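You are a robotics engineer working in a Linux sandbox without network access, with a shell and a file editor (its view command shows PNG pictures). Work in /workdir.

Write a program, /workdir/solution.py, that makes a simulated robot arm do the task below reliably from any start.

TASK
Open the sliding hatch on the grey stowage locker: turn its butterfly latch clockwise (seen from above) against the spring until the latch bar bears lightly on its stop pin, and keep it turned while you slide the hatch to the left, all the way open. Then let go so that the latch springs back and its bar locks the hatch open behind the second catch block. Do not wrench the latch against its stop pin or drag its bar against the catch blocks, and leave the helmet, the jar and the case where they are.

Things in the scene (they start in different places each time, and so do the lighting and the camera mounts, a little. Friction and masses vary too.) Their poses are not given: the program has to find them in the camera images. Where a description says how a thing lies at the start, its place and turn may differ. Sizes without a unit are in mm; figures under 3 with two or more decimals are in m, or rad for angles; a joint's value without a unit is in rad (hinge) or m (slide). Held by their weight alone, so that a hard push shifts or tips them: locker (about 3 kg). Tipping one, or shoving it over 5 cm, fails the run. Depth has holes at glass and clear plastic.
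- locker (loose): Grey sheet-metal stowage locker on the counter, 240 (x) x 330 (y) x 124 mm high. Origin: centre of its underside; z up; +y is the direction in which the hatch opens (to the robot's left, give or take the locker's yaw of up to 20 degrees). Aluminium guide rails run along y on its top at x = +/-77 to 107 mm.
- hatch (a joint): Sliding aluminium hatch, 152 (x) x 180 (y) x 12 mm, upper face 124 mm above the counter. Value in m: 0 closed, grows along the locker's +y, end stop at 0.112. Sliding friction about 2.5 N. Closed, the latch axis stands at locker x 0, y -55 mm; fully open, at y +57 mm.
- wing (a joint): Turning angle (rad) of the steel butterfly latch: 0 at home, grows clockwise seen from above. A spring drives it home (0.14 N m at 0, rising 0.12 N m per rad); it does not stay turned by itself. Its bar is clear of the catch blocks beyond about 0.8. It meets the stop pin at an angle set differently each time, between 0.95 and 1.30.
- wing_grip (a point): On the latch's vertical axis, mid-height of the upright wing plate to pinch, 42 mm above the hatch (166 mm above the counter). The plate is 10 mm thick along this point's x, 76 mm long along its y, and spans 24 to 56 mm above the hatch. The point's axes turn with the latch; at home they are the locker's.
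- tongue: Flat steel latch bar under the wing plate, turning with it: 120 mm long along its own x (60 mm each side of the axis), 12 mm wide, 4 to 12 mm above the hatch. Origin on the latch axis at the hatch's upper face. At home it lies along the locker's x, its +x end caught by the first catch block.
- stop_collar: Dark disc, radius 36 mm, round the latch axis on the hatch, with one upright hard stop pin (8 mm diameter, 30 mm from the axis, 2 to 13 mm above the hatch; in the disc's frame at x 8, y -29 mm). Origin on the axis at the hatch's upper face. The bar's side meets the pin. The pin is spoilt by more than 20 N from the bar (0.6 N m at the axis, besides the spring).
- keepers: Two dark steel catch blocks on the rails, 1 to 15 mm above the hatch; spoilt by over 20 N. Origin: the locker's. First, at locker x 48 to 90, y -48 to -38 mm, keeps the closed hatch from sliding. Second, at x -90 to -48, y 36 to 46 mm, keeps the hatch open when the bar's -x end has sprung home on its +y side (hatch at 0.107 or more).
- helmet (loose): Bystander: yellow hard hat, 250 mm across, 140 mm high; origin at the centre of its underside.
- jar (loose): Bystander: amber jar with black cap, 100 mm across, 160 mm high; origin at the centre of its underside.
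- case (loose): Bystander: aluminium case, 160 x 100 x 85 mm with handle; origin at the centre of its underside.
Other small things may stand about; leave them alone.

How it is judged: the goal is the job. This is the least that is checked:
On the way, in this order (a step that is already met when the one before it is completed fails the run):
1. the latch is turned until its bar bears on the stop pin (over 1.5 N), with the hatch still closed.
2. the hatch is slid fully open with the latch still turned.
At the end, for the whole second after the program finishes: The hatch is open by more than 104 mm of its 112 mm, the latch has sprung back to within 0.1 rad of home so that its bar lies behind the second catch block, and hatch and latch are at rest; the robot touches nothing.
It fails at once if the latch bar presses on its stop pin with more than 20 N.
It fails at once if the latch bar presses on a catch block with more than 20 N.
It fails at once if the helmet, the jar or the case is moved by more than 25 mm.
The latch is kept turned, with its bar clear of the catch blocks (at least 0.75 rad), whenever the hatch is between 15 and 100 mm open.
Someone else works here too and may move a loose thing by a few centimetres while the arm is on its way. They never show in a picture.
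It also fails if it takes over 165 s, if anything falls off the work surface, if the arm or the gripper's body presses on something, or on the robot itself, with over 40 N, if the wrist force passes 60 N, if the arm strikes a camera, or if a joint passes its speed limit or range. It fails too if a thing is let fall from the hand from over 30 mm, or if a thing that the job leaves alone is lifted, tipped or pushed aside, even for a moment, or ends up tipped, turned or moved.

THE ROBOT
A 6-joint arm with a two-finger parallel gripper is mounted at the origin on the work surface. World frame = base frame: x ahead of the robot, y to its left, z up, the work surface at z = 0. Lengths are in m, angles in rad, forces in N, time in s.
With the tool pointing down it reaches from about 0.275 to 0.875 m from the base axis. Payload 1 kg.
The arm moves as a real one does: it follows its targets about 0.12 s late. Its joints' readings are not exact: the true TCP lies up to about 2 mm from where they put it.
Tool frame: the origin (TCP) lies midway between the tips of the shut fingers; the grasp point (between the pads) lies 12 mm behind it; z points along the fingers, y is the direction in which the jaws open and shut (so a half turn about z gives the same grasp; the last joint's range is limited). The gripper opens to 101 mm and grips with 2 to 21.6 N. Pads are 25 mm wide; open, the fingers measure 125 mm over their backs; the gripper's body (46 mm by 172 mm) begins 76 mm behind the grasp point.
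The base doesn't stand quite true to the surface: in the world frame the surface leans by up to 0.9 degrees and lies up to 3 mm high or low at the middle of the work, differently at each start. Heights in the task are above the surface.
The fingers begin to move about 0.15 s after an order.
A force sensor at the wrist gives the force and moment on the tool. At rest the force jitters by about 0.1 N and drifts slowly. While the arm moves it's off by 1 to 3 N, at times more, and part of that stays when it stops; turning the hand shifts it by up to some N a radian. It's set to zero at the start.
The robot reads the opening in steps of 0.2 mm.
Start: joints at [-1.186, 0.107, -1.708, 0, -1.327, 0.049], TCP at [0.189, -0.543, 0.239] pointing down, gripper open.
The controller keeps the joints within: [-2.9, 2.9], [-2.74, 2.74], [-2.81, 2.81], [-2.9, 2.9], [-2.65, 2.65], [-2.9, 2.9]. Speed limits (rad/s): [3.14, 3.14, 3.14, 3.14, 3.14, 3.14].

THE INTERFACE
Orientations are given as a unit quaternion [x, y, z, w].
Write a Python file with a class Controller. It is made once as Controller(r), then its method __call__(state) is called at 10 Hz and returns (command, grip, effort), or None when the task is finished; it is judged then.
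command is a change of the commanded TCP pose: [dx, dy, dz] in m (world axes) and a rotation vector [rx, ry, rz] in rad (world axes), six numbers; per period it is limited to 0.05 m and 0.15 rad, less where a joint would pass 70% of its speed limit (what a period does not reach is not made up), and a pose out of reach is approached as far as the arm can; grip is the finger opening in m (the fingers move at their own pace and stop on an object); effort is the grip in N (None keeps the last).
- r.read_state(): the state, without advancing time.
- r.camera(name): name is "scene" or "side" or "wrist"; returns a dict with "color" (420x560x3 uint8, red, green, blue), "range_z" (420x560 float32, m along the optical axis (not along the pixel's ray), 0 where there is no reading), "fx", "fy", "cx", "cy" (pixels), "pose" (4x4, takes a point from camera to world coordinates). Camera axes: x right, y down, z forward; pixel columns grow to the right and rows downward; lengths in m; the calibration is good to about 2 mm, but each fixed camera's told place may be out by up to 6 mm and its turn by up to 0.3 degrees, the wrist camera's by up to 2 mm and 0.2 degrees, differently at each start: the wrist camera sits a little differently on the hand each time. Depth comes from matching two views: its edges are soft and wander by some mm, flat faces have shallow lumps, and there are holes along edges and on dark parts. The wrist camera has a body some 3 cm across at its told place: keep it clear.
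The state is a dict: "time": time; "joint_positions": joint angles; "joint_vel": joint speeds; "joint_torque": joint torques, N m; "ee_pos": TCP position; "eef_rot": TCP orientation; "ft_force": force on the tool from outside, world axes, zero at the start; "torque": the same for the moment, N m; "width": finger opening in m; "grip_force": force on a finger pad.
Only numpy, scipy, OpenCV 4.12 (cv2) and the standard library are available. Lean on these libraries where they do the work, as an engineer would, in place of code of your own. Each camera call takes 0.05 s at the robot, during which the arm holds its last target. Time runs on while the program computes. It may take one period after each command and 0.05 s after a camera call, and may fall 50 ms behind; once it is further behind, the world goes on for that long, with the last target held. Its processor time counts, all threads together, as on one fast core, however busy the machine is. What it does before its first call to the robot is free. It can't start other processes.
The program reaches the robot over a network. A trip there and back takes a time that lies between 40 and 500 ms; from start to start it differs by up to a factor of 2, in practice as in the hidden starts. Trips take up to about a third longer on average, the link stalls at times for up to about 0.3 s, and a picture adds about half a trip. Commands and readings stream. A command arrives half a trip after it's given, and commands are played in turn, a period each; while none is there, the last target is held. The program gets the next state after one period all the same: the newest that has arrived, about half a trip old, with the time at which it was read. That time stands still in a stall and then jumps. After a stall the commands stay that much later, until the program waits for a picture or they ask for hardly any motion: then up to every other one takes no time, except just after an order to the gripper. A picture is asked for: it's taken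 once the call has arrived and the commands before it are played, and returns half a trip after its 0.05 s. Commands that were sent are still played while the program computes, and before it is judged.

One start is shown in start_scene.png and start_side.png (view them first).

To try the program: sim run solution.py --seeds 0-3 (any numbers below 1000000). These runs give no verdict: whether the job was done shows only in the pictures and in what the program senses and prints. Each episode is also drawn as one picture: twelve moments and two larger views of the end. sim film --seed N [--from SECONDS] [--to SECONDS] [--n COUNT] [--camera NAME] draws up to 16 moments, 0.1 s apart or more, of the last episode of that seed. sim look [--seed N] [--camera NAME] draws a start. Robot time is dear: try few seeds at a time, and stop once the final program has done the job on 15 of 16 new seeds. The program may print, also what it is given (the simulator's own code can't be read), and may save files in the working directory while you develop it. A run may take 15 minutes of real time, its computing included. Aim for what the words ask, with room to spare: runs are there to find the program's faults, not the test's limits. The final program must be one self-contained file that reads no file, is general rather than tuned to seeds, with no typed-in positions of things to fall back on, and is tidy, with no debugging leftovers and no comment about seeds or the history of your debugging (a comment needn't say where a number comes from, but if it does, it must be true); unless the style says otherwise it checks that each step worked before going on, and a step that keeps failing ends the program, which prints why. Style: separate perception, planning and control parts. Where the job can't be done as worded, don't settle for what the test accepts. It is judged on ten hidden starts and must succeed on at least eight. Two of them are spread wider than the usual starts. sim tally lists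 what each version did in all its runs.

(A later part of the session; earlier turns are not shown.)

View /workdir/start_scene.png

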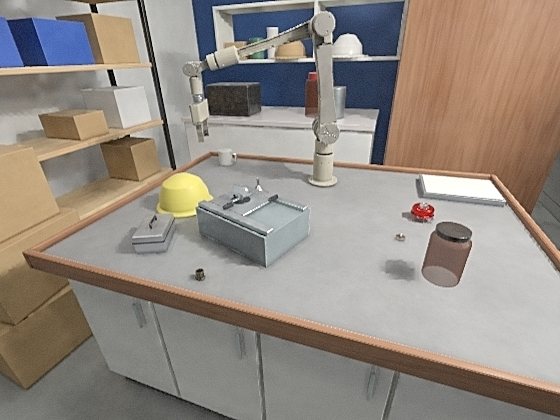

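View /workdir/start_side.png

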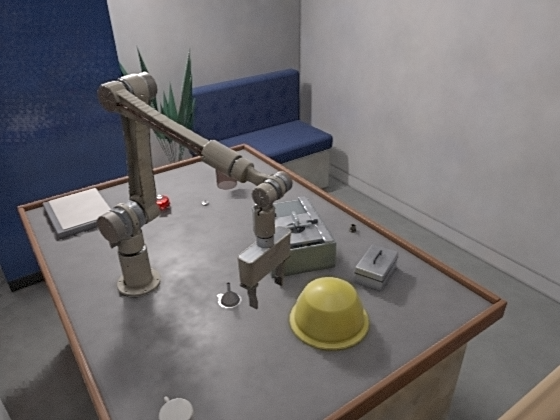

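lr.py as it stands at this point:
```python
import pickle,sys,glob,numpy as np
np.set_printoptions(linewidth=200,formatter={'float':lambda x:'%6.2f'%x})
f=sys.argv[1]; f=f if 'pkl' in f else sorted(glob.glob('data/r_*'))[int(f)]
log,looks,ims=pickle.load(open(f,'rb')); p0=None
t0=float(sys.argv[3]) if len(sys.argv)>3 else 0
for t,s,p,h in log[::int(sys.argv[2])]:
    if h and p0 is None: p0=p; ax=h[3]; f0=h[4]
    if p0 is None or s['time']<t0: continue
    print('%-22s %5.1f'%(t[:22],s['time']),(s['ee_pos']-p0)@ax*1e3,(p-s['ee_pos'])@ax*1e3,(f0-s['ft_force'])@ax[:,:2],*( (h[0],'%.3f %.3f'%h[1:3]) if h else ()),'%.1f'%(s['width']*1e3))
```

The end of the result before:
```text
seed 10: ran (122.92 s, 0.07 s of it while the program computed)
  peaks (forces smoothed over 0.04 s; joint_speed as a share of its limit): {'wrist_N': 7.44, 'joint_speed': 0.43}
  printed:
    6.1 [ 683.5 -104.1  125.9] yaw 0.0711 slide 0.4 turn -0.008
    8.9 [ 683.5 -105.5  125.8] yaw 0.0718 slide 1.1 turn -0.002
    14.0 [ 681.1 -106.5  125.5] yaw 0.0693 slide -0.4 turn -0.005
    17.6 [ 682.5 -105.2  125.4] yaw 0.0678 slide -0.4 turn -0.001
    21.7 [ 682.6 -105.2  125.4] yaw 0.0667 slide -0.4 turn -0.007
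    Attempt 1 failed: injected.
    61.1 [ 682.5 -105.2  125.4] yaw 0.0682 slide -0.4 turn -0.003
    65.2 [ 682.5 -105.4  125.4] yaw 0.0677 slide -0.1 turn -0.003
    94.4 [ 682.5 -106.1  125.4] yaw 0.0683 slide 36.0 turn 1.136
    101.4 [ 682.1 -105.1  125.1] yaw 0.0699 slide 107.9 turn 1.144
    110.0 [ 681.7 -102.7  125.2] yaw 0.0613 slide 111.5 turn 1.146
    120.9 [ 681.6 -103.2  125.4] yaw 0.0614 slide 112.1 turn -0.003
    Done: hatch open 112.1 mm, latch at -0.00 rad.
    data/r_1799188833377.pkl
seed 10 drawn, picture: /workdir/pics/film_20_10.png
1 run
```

```bash
cd /workdir; python3 lr.py data/r_1799188833377.pkl 4 96 | head -42
```

```bash
cd /workdir; sed -n '/^class Hold/,$p' solution.py
```

```text
slide_open/slide_by     96.2 [  0.07  38.17  -0.36] [ -0.04  10.16  -0.20] [  0.73   2.65] [  0.12   1.78  -5.41] 0.427 1.143 9.9
slide_open/slide_by     96.6 [  0.00  41.82  -0.39] [  0.01  11.83  -0.21] [  0.52   2.76] [  0.14   1.77  -5.18] 0.432 1.143 9.9
slide_open/slide_by     97.0 [  0.00  46.68  -0.41] [ -0.03  13.12  -0.20] [  0.30   3.22] [  0.15   1.80  -5.10] 0.432 1.142 9.9
slide_open/slide_by     97.4 [ -0.04  52.49  -0.42] [ -0.01  14.04  -0.21] [  0.45   2.90] [  0.16   1.78  -5.29] 0.428 1.142 9.9
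slide_open/slide_by     97.8 [ -0.11  58.99  -0.48] [  0.01  14.62  -0.17] [  0.40   3.22] [  0.17   1.80  -5.56] 0.433 1.142 9.9
slide_open/slide_by     98.2 [ -0.14  65.98  -0.49] [  0.00  14.80  -0.17] [  0.70   2.51] [  0.18   1.80  -5.37] 0.430 1.142 9.9
slide_open/slide_by     98.6 [ -0.19  73.13  -0.52] [ -0.02  14.66  -0.19] [  0.26   3.18] [  0.21   1.83  -5.20] 0.426 1.142 9.9
slide_open/slide_by     99.0 [ -0.23  80.27  -0.52] [ -0.03  14.14  -0.21] [  0.67   2.93] [  0.27   1.78  -5.19] 0.431 1.142 9.9
slide_open/slide_by     99.4 [ -0.26  87.09  -0.52] [ -0.04  13.29  -0.22] [  0.96   2.79] [  0.22   1.76  -5.41] 0.427 1.142 9.9
slide_open/slide_by     99.8 [ -0.34  93.42  -0.59] [ -0.01  12.02  -0.18] [  0.40   3.26] [  0.27   1.77  -5.41] 0.423 1.142 9.9
slide_open/slide_by    100.2 [ -0.35  98.94  -0.58] [ -0.02  10.43  -0.21] [  0.72   3.06] [  0.24   1.75  -5.32] 0.419 1.142 9.9
slide_open/slide_by    100.6 [ -0.38 103.42  -0.59] [ -0.03   8.49  -0.22] [  0.53   2.93] [  0.26   1.78  -5.41] 0.427 1.142 9.9
slide_open/slide_by    101.0 [ -0.41 106.64  -0.63] [ -0.03   6.17  -0.18] [  0.46   2.90] [  0.27   1.72  -5.39] 0.430 1.142 9.9
slide_open/creep_to_en 101.4 [ -0.40 108.31  -0.62] [ -0.06   4.60  -0.21] [  0.73   3.13] [  0.29   1.70  -5.32] 0.419 1.142 9.9
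slide_open/creep_to_en 102.4 [ -0.40 108.51  -0.61] [ -0.06   4.79  -0.20] [  0.50   3.18] [  0.27   1.69  -5.34] 0.423 1.142 9.9
slide_open/creep_to_en 102.8 [ -0.43 108.81  -0.64] [ -0.04   4.90  -0.18] [  0.62   3.10] [  0.25   1.70  -5.42] 0.426 1.142 9.9
slide_open/creep_to_en 103.2 [ -0.44 109.24  -0.65] [ -0.03   4.87  -0.19] [  0.69   2.91] [  0.23   1.70  -5.31] 0.422 1.142 9.9
slide_open/creep_to_en 103.6 [ -0.42 109.61  -0.61] [ -0.05   4.89  -0.22] [  0.59   2.99] [  0.23   1.72  -5.18] 0.427 1.142 9.9
slide_open/creep_to_en 104.0 [ -0.42 110.00  -0.60] [ -0.05   4.91  -0.23] [  0.55   2.92] [  0.25   1.72  -5.22] 0.425 1.142 9.9
slide_open/creep_to_en 104.4 [ -0.43 110.43  -0.62] [ -0.05   4.88  -0.21] [  0.60   3.04] [  0.26   1.68  -5.24] 0.425 1.142 9.9
slide_open/creep_to_en 104.8 [ -0.41 110.82  -0.58] [ -0.06   4.89  -0.25] [  0.76   2.72] [  0.25   1.71  -5.22] 0.430 1.142 9.9
slide_open/creep_to_en 105.2 [ -0.41 111.22  -0.60] [ -0.06   4.89  -0.24] [  0.41   2.81] [  0.26   1.69  -5.18] 0.428 1.142 9.9
slide_open/creep_to_en 105.6 [ -0.45 111.61  -0.64] [ -0.03   4.90  -0.21] [  0.77   2.68] [  0.23   1.72  -5.42] 0.429 1.142 9.9
slide_open/creep_to_en 106.0 [ -0.45 111.79  -0.63] [ -0.03   5.12  -0.21] [  0.56   2.94] [  0.23   1.85  -5.25] 0.423 1.143 9.9
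slide_open/creep_to_en 106.4 [ -0.45 111.79  -0.61] [ -0.04   5.52  -0.24] [  0.35   3.47] [  0.24   2.16  -5.20] 0.430 1.143 9.9
slide_open/creep_to_en 106.8 [ -0.44 111.85  -0.62] [ -0.05   5.86  -0.22] [  0.57   3.89] [  0.21   2.50  -5.27] 0.428 1.143 9.9
slide_open/creep_to_en 107.2 [ -0.30 112.48  -0.63] [ -0.13  -0.04  -0.23] [  0.25   5.82] [  0.12   4.68  -4.97] 0.437 1.146 9.9
slide_open/creep_to_en 107.6 [ -0.02 114.33  -0.65] [ -0.01  -0.67  -0.24] [ -0.56   3.76] [ -0.52   3.95  -4.79] 0.363 1.146 9.9
slide_open/creep_to_en 108.0 [ -0.04 114.30  -0.62] [  0.12  -0.10  -0.24] [ -0.52   2.13] [ -0.80   2.19  -5.09] 0.361 1.145 9.9
slide_open/creep_to_en 108.4 [ -0.03 114.34  -0.63] [  0.09  -0.12  -0.21] [ -0.43   2.42] [ -0.63   2.44  -5.36] 0.377 1.147 9.9
slide_open/creep_to_en 108.8 [ -0.04 114.32  -0.61] [  0.11  -0.12  -0.23] [ -0.29   2.53] [ -0.64   2.58  -5.30] 0.387 1.148 9.9
slide_open/creep_to_en 109.2 [ -0.02 114.32  -0.62] [  0.10  -0.12  -0.19] [ -0.31   2.46] [ -0.66   2.59  -5.49] 0.400 1.149 9.9
slide_open/creep_to_en 109.6 [ -0.05 114.32  -0.63] [  0.11  -0.15  -0.19] [ -0.27   2.59] [ -0.70   2.59  -5.51] 0.411 1.149 9.9
let_go/turn_to         110.0 [ -0.03 114.32  -0.62] [  0.09  -0.18   0.04] [ -0.36   2.54] [ -0.67   2.58  -5.43] 0.406 1.150 9.9
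let_go/turn_to         111.0 [ -0.04 114.29  -0.61] [  0.12  -0.20   0.28] [ -0.20   2.68] [ -0.69   2.55  -5.36] 0.418 1.150 9.9
let_go/turn_to         111.4 [ -0.08 114.29  -0.64] [  0.15  -0.21   0.31] [ -0.43   2.34] [ -0.89   2.49  -5.00] 0.339 1.139 9.9
let_go/turn_to         111.8 [ -0.07 114.32  -0.62] [  0.16  -0.18   0.28] [ -0.57   2.30] [ -1.06   2.02  -4.38] 0.296 1.087 9.9
let_go/turn_to         112.2 [ -0.08 114.33  -0.59] [  0.16  -0.12   0.28] [ -0.88   1.82] [ -1.00   1.74  -4.64] 0.285 1.007 9.9
let_go/turn_to         112.6 [ -0.11 114.38  -0.62] [  0.15  -0.11   0.31] [  0.09   1.91] [ -0.96   1.46  -3.89] 0.265 0.906 9.9
let_go/turn_to         113.0 [ -0.15 114.41  -0.61] [  0.16  -0.07   0.29] [ -0.61   1.26] [ -0.86   1.24  -3.99] 0.258 0.792 9.9
let_go/turn_to         113.4 [ -0.17 114.44  -0.61] [  0.14  -0.04   0.31] [ -0.50   1.43] [ -0.66   1.05  -4.01] 0.236 0.674 9.9
let_go/turn_to         113.8 [ -0.20 114.49  -0.63] [  0.11  -0.03   0.30] [ -0.60   1.65] [ -0.58   0.92  -3.36] 0.222 0.559 9.9
```

```text
class Hold:
    """Force-guided motion while the hand holds the wing, in the locker's axes.

    The servo builds up force for as long as any position error lasts, and the locker slips
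    at a few N. So along the axes that are not driven, the target stays at the measured
    position, led by an amount in proportion to the force error.
    """
    LEAD_PER_NEWTON = np.array([0.15e-3, 0.15e-3, 0.08e-3])
    MAX_LEAD = 0.3e-3
    SENSOR_LEVER = 0.18     # from the force sensor down to the grasp
    TWIST_STIFFNESS = 9.0   # N m per rad of the grasp, with the bar on its pin

    def __init__(self, arm, locker):
        """Made at rest, just before the fingers shut: the target and the readings are zeroed."""
        arm.target = arm.measured()
        self.arm, self.axes = arm, locker.axes
        self.zero_force, self.zero_moment = arm.mean("ft_force"), arm.mean("torque")
        self.home_heading = arm.target.heading + locker.turn
        self.wanted_push = np.zeros(3)
        self.wanted_twist = None

    def _moment(self):
        return (self.arm.mean("torque", 2) - self.zero_moment) @ self.axes

    @property
    def push(self):
        """Force of the hand on the latch; x and y come from the moments, which drift far less."""
        force = (self.arm.mean("ft_force", 3) - self.zero_force) @ self.axes
        moment = self._moment()
        return np.array([moment[1] / self.SENSOR_LEVER, -moment[0] / self.SENSOR_LEVER, -force[2]])

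    @property
    def twist(self):
        """Clockwise moment of the hand on the latch."""
        return self._moment()[2]

    @property
    def angle(self):
        return self.home_heading - self.arm.measured().heading

    def step(self, turn=0.0, slide=None):
        """The command for one period. Without a slide, y is force-guided like x and z."""
        target, now = self.arm.target, self.arm.measured()
        lead = np.clip(self.LEAD_PER_NEWTON * (self.wanted_push - self.push), -self.MAX_LEAD, self.MAX_LEAD)
        change = 0.5 * ((now.position - target.position) @ self.axes + lead)
        if slide is not None:
            change[1] = slide
        if self.wanted_twist is not None:
            turn += 0.05 * (self.wanted_twist - self.twist) / self.TWIST_STIFFNESS
        return self.arm.command(replace(target, position=target.position + self.axes @ change,
                                        heading=target.heading - turn))

    def turn_to(self, angle, speed):
        for turn in strokes(angle - (self.home_heading - self.arm.target.heading), speed):
            yield self.step(turn)

    def load(self, push, tolerance, timeout):
        """Ask for a new force and give it time to build up."""
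        self.wanted_push = np.array(push, float)
        for tick in range(round(timeout / PERIOD)):
            if tick > 15 and np.abs(self.push - self.wanted_push).max() < tolerance:
                return
            yield self.step()


class Controller:
    """The sequence of steps, each checked before the next."""
    ATTEMPTS = 3
    LAST_ATTEMPT_BY = 95.0
    STEADYING_FORCE = 8.0   # downward at most, so that the locker does not slip on the counter
    PIN_FELT = 0.05         # N m over the spring's
    PIN_TWIST = 0.12        # N m over the spring's: 4 N on the pin
    RELEASE_ANGLE = 0.3
    END_STOP_FELT = 1.0     # N over the hatch's friction
    JAMMED = 9.0            # N along the rails

    def __init__(self, r):
        self.robot = r
        self.camera = WristCamera(r)
        self.arm = Arm(r.read_state())
        self.locker = None
        self.hold = None
        self.steps = self.run()

    def __call__(self, state):
        self.arm.update(state)
        return next(self.steps, None)

    def run(self):
        surveyed = False
        for attempt in range(1, self.ATTEMPTS + 1):
            try:
                if not surveyed:
                    yield from self.survey()
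                    surveyed = True
                yield from self.grasp_wing()
                yield from self.turn_to_pin()
                yield from self.slide_open()
                yield from self.let_go()
                self.check_locked_open()
                print(f"Done: hatch open {self.locker.slide * 1e3:.1f} mm, latch at {self.locker.turn:.2f} rad.")
                return
            except StepFailed as failure:
                print(f"Attempt {attempt} failed: {failure}.")
            yield from self.let_go()
            if self.arm.state["time"] > self.LAST_ATTEMPT_BY:
                break
        print("Giving up: no attempts or no time left.")

    def look(self, **expected):
        self.locker = self.camera.look(replace(self.locker, **expected))
        return self.locker

    def survey(self):
        """Find the locker, go above it and measure it with the hand turned both ways."""
        self.locker = find_locker([self.robot.camera(name) for name in ("scene", "side")])
        yield from self.arm.follow(raised(self.arm.target, self.locker, TRANSIT_HEIGHT), 0.1)
        yield from self.arm.move(over_latch(self.locker, TRANSIT_HEIGHT, opposite=True), 0.2)
        self.look()
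        for _ in range(3):
            yield from self.arm.move(over_latch(self.locker, HOVER_HEIGHT, opposite=True), 0.07)
            opposite = self.look()
            yield from self.arm.move(over_latch(self.locker, HOVER_HEIGHT), 0.07)
            if np.linalg.norm(self.look().latch - opposite.latch) < 0.009:
                self.locker = self.camera.calibrate(opposite, self.locker)
                return
        raise StepFailed("two views of the locker keep disagreeing")

    def grasp_wing(self):
        """Straddle the wing, make sure that it has not been moved, and pinch it."""
        for _ in range(4):
            hover, grasp = (over_latch(self.locker, height) for height in (HOVER_HEIGHT, GRASP_HEIGHT))
            yield from self.arm.follow(hover, 0.05)
            yield from self.arm.move(grasp, 0.04)
            if self.centred(0.002):
                break
            yield from self.arm.follow(hover, 0.05)
        else:
            raise StepFailed("the hand could not be centred on the latch")
        yield from self.arm.set_opening(0.03, 0.5)
        self.hold = Hold(self.arm, self.locker)
        yield from self.arm.set_opening(0.0, 0.6)
        for _ in range(15):
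            if 0.008 < self.arm.state["width"] < 0.012 and self.arm.state["grip_force"] > 0.7 * GRIP_EFFORT:
                break
            yield from self.arm.wait(PERIOD)
        else:
            raise StepFailed(f"the fingers shut to {self.arm.state['width'] * 1e3:.1f} mm, not on the wing")
        if not self.centred(0.004):
            raise StepFailed("the wing is held off its axis")

    def centred(self, tolerance):
        """Whether a new look finds the hand at its grasp pose."""
        wanted, now = over_latch(self.look(), GRASP_HEIGHT), self.arm.measured()
        return np.linalg.norm(wanted.position - now.position) < tolerance and abs(wanted.heading - now.heading) < 0.04

    def turn_to_pin(self):
        """Turn to just short of the earliest pin, then creep until the twist leaves the spring's line."""
        hold = self.hold
        yield from hold.load([0, 0, -self.STEADYING_FORCE], tolerance=4.0, timeout=6.0)
        first, last = PIN_ANGLES[0] - 0.07, PIN_ANGLES[1] + 0.12
        yield from hold.turn_to(first, 0.2)
        preloads, excess = [], 0.0
        for _ in range(380):
            yield hold.step(turn=0.02 * PERIOD if self.arm.fresh else 0.0)
            if hold.angle < first - 0.03:
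                continue
            preloads.append(hold.twist - SPRING_RATE * hold.angle)
            excess = preloads[-1] - np.median(preloads[-40:])
            if excess > self.PIN_FELT or hold.angle > last:
                break
        if excess <= self.PIN_FELT:
            raise StepFailed("the latch's stop pin was not felt")
        spring = hold.twist - excess
        for tick in range(50):
            if tick > 8:
                hold.wanted_twist = spring + self.PIN_TWIST
                if abs(hold.twist - hold.wanted_twist) < 0.03:
                    return
            yield hold.step()
        raise StepFailed("the bar did not come to bear on its stop pin")

    def slide_open(self):
        """Slide in stages, looking at the hatch and the rails after each, then feel for the end stop."""
        drags = []
        for _ in range(6):
            left = HATCH_TRAVEL - self.locker.slide
            if left > 0.006:
                stage = 0.04 if left > 0.09 else left - 0.003
                drags += yield from self.slide_by(stage)
            else:
                stage = left
                yield from self.creep_to_end_stop(left + 0.004, np.median(drags or [2.5]))
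            self.look(slide=self.locker.slide + stage, turn=self.hold.angle)
            self.hold.axes = self.locker.axes
            if left <= 0.006 and self.locker.slide > HATCH_TRAVEL - 0.002:
                return
        raise StepFailed(f"the hatch stopped at {self.locker.slide * 1e3:.0f} mm")

    def slide_by(self, distance):
        """Slide the hatch; return the forces that it took."""
        drags = []
        for slide in np.r_[strokes(distance, 0.012), np.zeros(3)]:
            yield self.hold.step(slide=slide)
            drags.append(self.hold.push[1])
            if drags[-1] > self.JAMMED:
                raise StepFailed("the hatch jammed")
            if not 0.008 < self.arm.state["width"] < 0.014:
                raise StepFailed("the wing slipped in the fingers")
        return drags

    def creep_to_end_stop(self, distance, friction):
        slide = 0.001 * PERIOD
        for _ in range(round(distance / slide)):
            if self.hold.push[1] > friction + self.END_STOP_FELT:
                break
            yield self.hold.step(slide=slide)
        yield from self.hold.load([0, friction, -self.STEADYING_FORCE], tolerance=2.0, timeout=3.0)

    def let_go(self):
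        """Give way to the spring for most of the turn, open the fingers and rise.

        Released at full turn, the wing would ride on one finger and push the hatch back.
        """
        if self.hold is not None:
            self.hold.wanted_twist = None
            self.hold.wanted_push = np.array([0.0, 1.0, 0.0])
            yield from self.hold.turn_to(min(self.hold.angle, self.RELEASE_ANGLE), 0.2)
            self.hold = None
            yield from self.arm.set_opening(FULL_OPENING, 3.0)
            self.locker = replace(self.locker, turn=0.0)
        if self.locker is not None:
            yield from self.arm.follow(raised(self.arm.target, self.locker, HOVER_HEIGHT), 0.05)
            yield from self.arm.wait(0.8)

    def check_locked_open(self):
        locker = self.look()
        if locker.slide < 0.106 or abs(locker.turn) > 0.07:
            raise StepFailed(f"the hatch is at {locker.slide * 1e3:.0f} mm, the latch at {locker.turn:.2f} rad")
```

```bash
cd /workdir; sim run solution.py --seeds 100-103 | grep -v drawn; sim run solution.py --seeds 104-107 | grep -v drawn
```

```text
seed 100: ran (88.13 s, 0.09 s of it while the program computed)
  peaks (forces smoothed over 0.04 s; joint_speed as a share of its limit): {'wrist_N': 7.94, 'joint_speed': 0.43}
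  printed:
    Done: hatch open 112.0 mm, latch at -0.00 rad.
seed 101: ran (76.42 s, 0.2 s of it while the program computed)
  peaks (forces smoothed over 0.04 s; joint_speed as a share of its limit): {'wrist_N': 7.74, 'joint_speed': 0.43}
  printed:
    Done: hatch open 112.0 mm, latch at -0.00 rad.
seed 102: ran (83.42 s, 0.21 s of it while the program computed)
  peaks (forces smoothed over 0.04 s; joint_speed as a share of its limit): {'wrist_N': 7.61, 'joint_speed': 0.43}; upsets: ['locker was moved 26 mm at 8.0 s']
  printed:
    Done: hatch open 111.9 mm, latch at -0.00 rad.
seed 103: ran (82.38 s, 0.22 s of it while the program computed)
  peaks (forces smoothed over 0.04 s; joint_speed as a share of its limit): {'wrist_N': 7.85, 'joint_speed': 0.43}; upsets: ['locker was moved 18 mm at 7.4 s']
  printed:
    Done: hatch open 112.1 mm, latch at 0.00 rad.
4 run
seed 104: ran (75.56 s, 0.24 s of it while the program computed)
  peaks (forces smoothed over 0.04 s; joint_speed as a share of its limit): {'wrist_N': 10.0, 'joint_speed': 0.43}
  printed:
    Done: hatch open 112.1 mm, latch at 0.00 rad.
seed 105: ran (86.55 s, 0.36 s of it while the program computed)
  peaks (forces smoothed over 0.04 s; joint_speed as a share of its limit): {'wrist_N': 8.39, 'joint_speed': 0.43}; upsets: ['locker was moved 29 mm at 18.6 s']
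  printed:
    Done: hatch open 112.4 mm, latch at 0.00 rad.
seed 106: ran (90.24 s, 0.22 s of it while the program computed)
  peaks (forces smoothed over 0.04 s; joint_speed as a share of its limit): {'wrist_N': 8.22, 'joint_speed': 0.43}
  printed:
    Done: hatch open 112.2 mm, latch at 0.00 rad.
seed 107: ran (84.11 s, 0.22 s of it while the program computed)
  peaks (forces smoothed over 0.04 s; joint_speed as a share of its limit): {'wrist_N': 7.31, 'joint_speed': 0.43}
  printed:
    Done: hatch open 111.9 mm, latch at -0.01 rad.
4 run
```

```bash
cd /workdir; sim run solution.py --seeds 108-111 | grep -v drawn; sim run solution.py --seeds 112-115 | grep -v drawn; sim tally
python3 - <<'E'
import cv2,glob,numpy as np
T=[]
for s in range(100,116):
    im=cv2.imread(glob.glob(f'pics/film_*_{s}.png')[0])
    t=np.hstack([im[40:200,10:290],im[490:650,910:1190],cv2.resize(im[675:,:600],(213,160),interpolation=cv2.INTER_AREA)]); T.append(t)
cv2.imwrite('v.png',np.vstack([np.hstack(T[i:i+2]) for i in range(0,16,2)]))
E
```

View /workdir/v.png

```text
seed 108: ran (77.91 s, 0.22 s of it while the program computed)
  peaks (forces smoothed over 0.04 s; joint_speed as a share of its limit): {'wrist_N': 6.73, 'joint_speed': 0.43}; upsets: ['locker was moved 27 mm at 8.5 s']
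  printed:
    Done: hatch open 112.1 mm, latch at 0.01 rad.
seed 109: ran (77.68 s, 0.23 s of it while the program computed)
  peaks (forces smoothed over 0.04 s; joint_speed as a share of its limit): {'wrist_N': 7.68, 'joint_speed': 0.43}
  printed:
    Done: hatch open 112.4 mm, latch at -0.00 rad.
seed 110: ran (74.5 s, 0.23 s of it while the program computed)
  peaks (forces smoothed over 0.04 s; joint_speed as a share of its limit): {'wrist_N': 7.8, 'joint_speed': 0.43}
  printed:
    Done: hatch open 111.9 mm, latch at -0.00 rad.
seed 111: ran (84.53 s, 0.09 s of it while the program computed)
  peaks (forces smoothed over 0.04 s; joint_speed as a share of its limit): {'wrist_N': 6.6, 'joint_speed': 0.43}
  printed:
    Done: hatch open 112.1 mm, latch at -0.00 rad.
4 run
seed 112: ran (72.84 s, 0.23 s of it while the program computed)
  peaks (forces smoothed over 0.04 s; joint_speed as a share of its limit): {'wrist_N': 8.8, 'joint_speed': 0.43}
  printed:
    Done: hatch open 112.0 mm, latch at -0.00 rad.
seed 113: ran (80.21 s, 0.1 s of it while the program computed)
  peaks (forces smoothed over 0.04 s; joint_speed as a share of its limit): {'wrist_N': 7.54, 'joint_speed': 0.43}
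  printed:
    Done: hatch open 111.9 mm, latch at 0.00 rad.
seed 114: ran (78.94 s, 0.23 s of it while the program computed)
  peaks (forces smoothed over 0.04 s; joint_speed as a share of its limit): {'wrist_N': 7.27, 'joint_speed': 0.43}
  printed:
    Done: hatch open 112.0 mm, latch at -0.00 rad.
seed 115: ran (71.41 s, 0.23 s of it while the program computed)
  peaks (forces smoothed over 0.04 s; joint_speed as a share of its limit): {'wrist_N': 7.47, 'joint_speed': 0.43}
  printed:
    Done: hatch open 112.1 mm, latch at -0.00 rad.
4 run
version 1, cap.py: 4 runs, on seeds 0-3; peak wrist force 0 N, highest fall 0 mm, largest shift of a thing to be left alone 0 mm
version 2, cap2.py: 3 runs, on seeds 0-2; peak wrist force 3 N, highest fall 0 mm, largest shift of a thing to be left alone 0 mm
version 3, x.py: 2 runs, on seeds 1-2; peak wrist force 15 N, highest fall 0 mm, largest shift of a thing to be left alone 0 mm
version 4, dev.py: 2 runs, on seeds 1-2; peak wrist force 8 N, highest fall 0 mm, largest shift of a thing to be left alone 0 mm
version 5, dev.py: 3 runs, on seeds 2-4; peak wrist force 8 N, highest fall 0 mm, largest shift of a thing to be left alone 0 mm
version 6, dev.py: 5 runs, on seeds 5-9; peak wrist force 10 N, highest fall 0 mm, largest shift of a thing to be left alone 0 mm
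version 7, inj.py: 1 runs, on seeds 10; peak wrist force 7 N, highest fall 0 mm, largest shift of a thing to be left alone 0 mm
version 8, solution.py as it stands: 16 runs, on seeds 100-115; peak wrist force 10 N, highest fall 0 mm, largest shift of a thing to be left alone 0 mm
```

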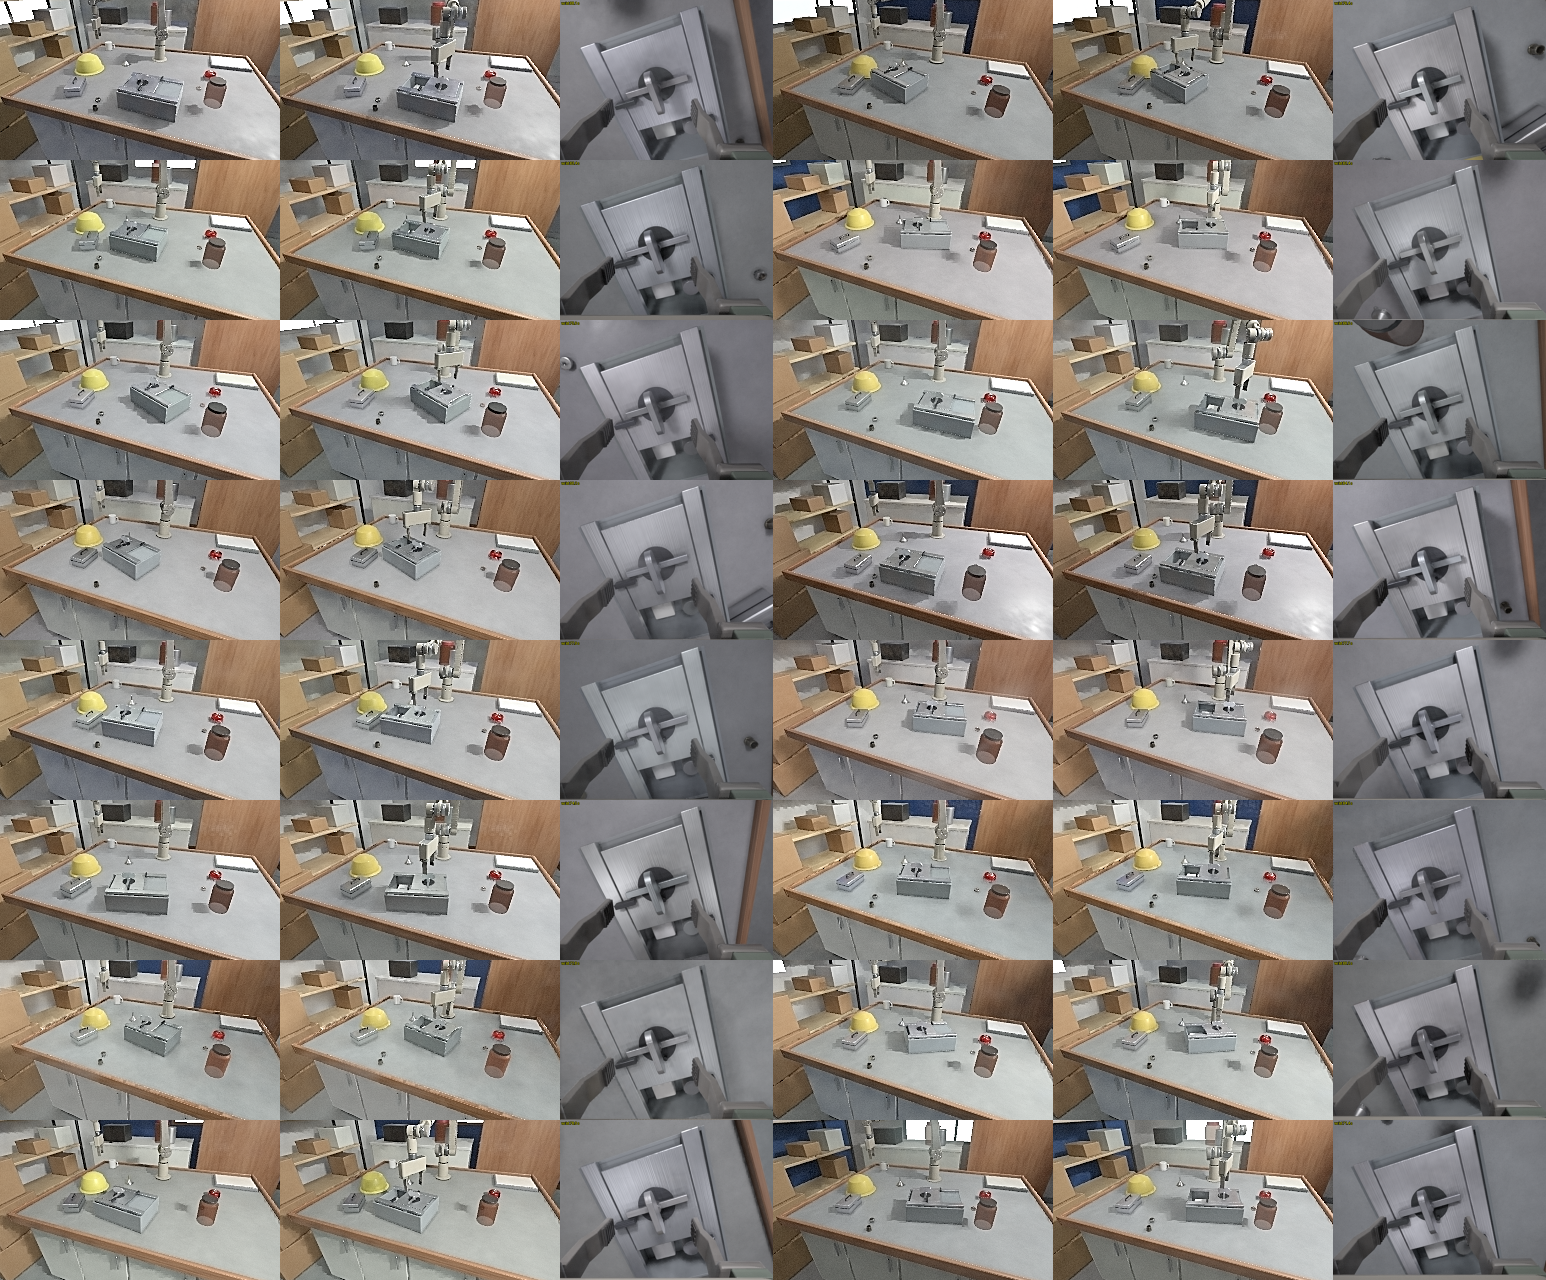

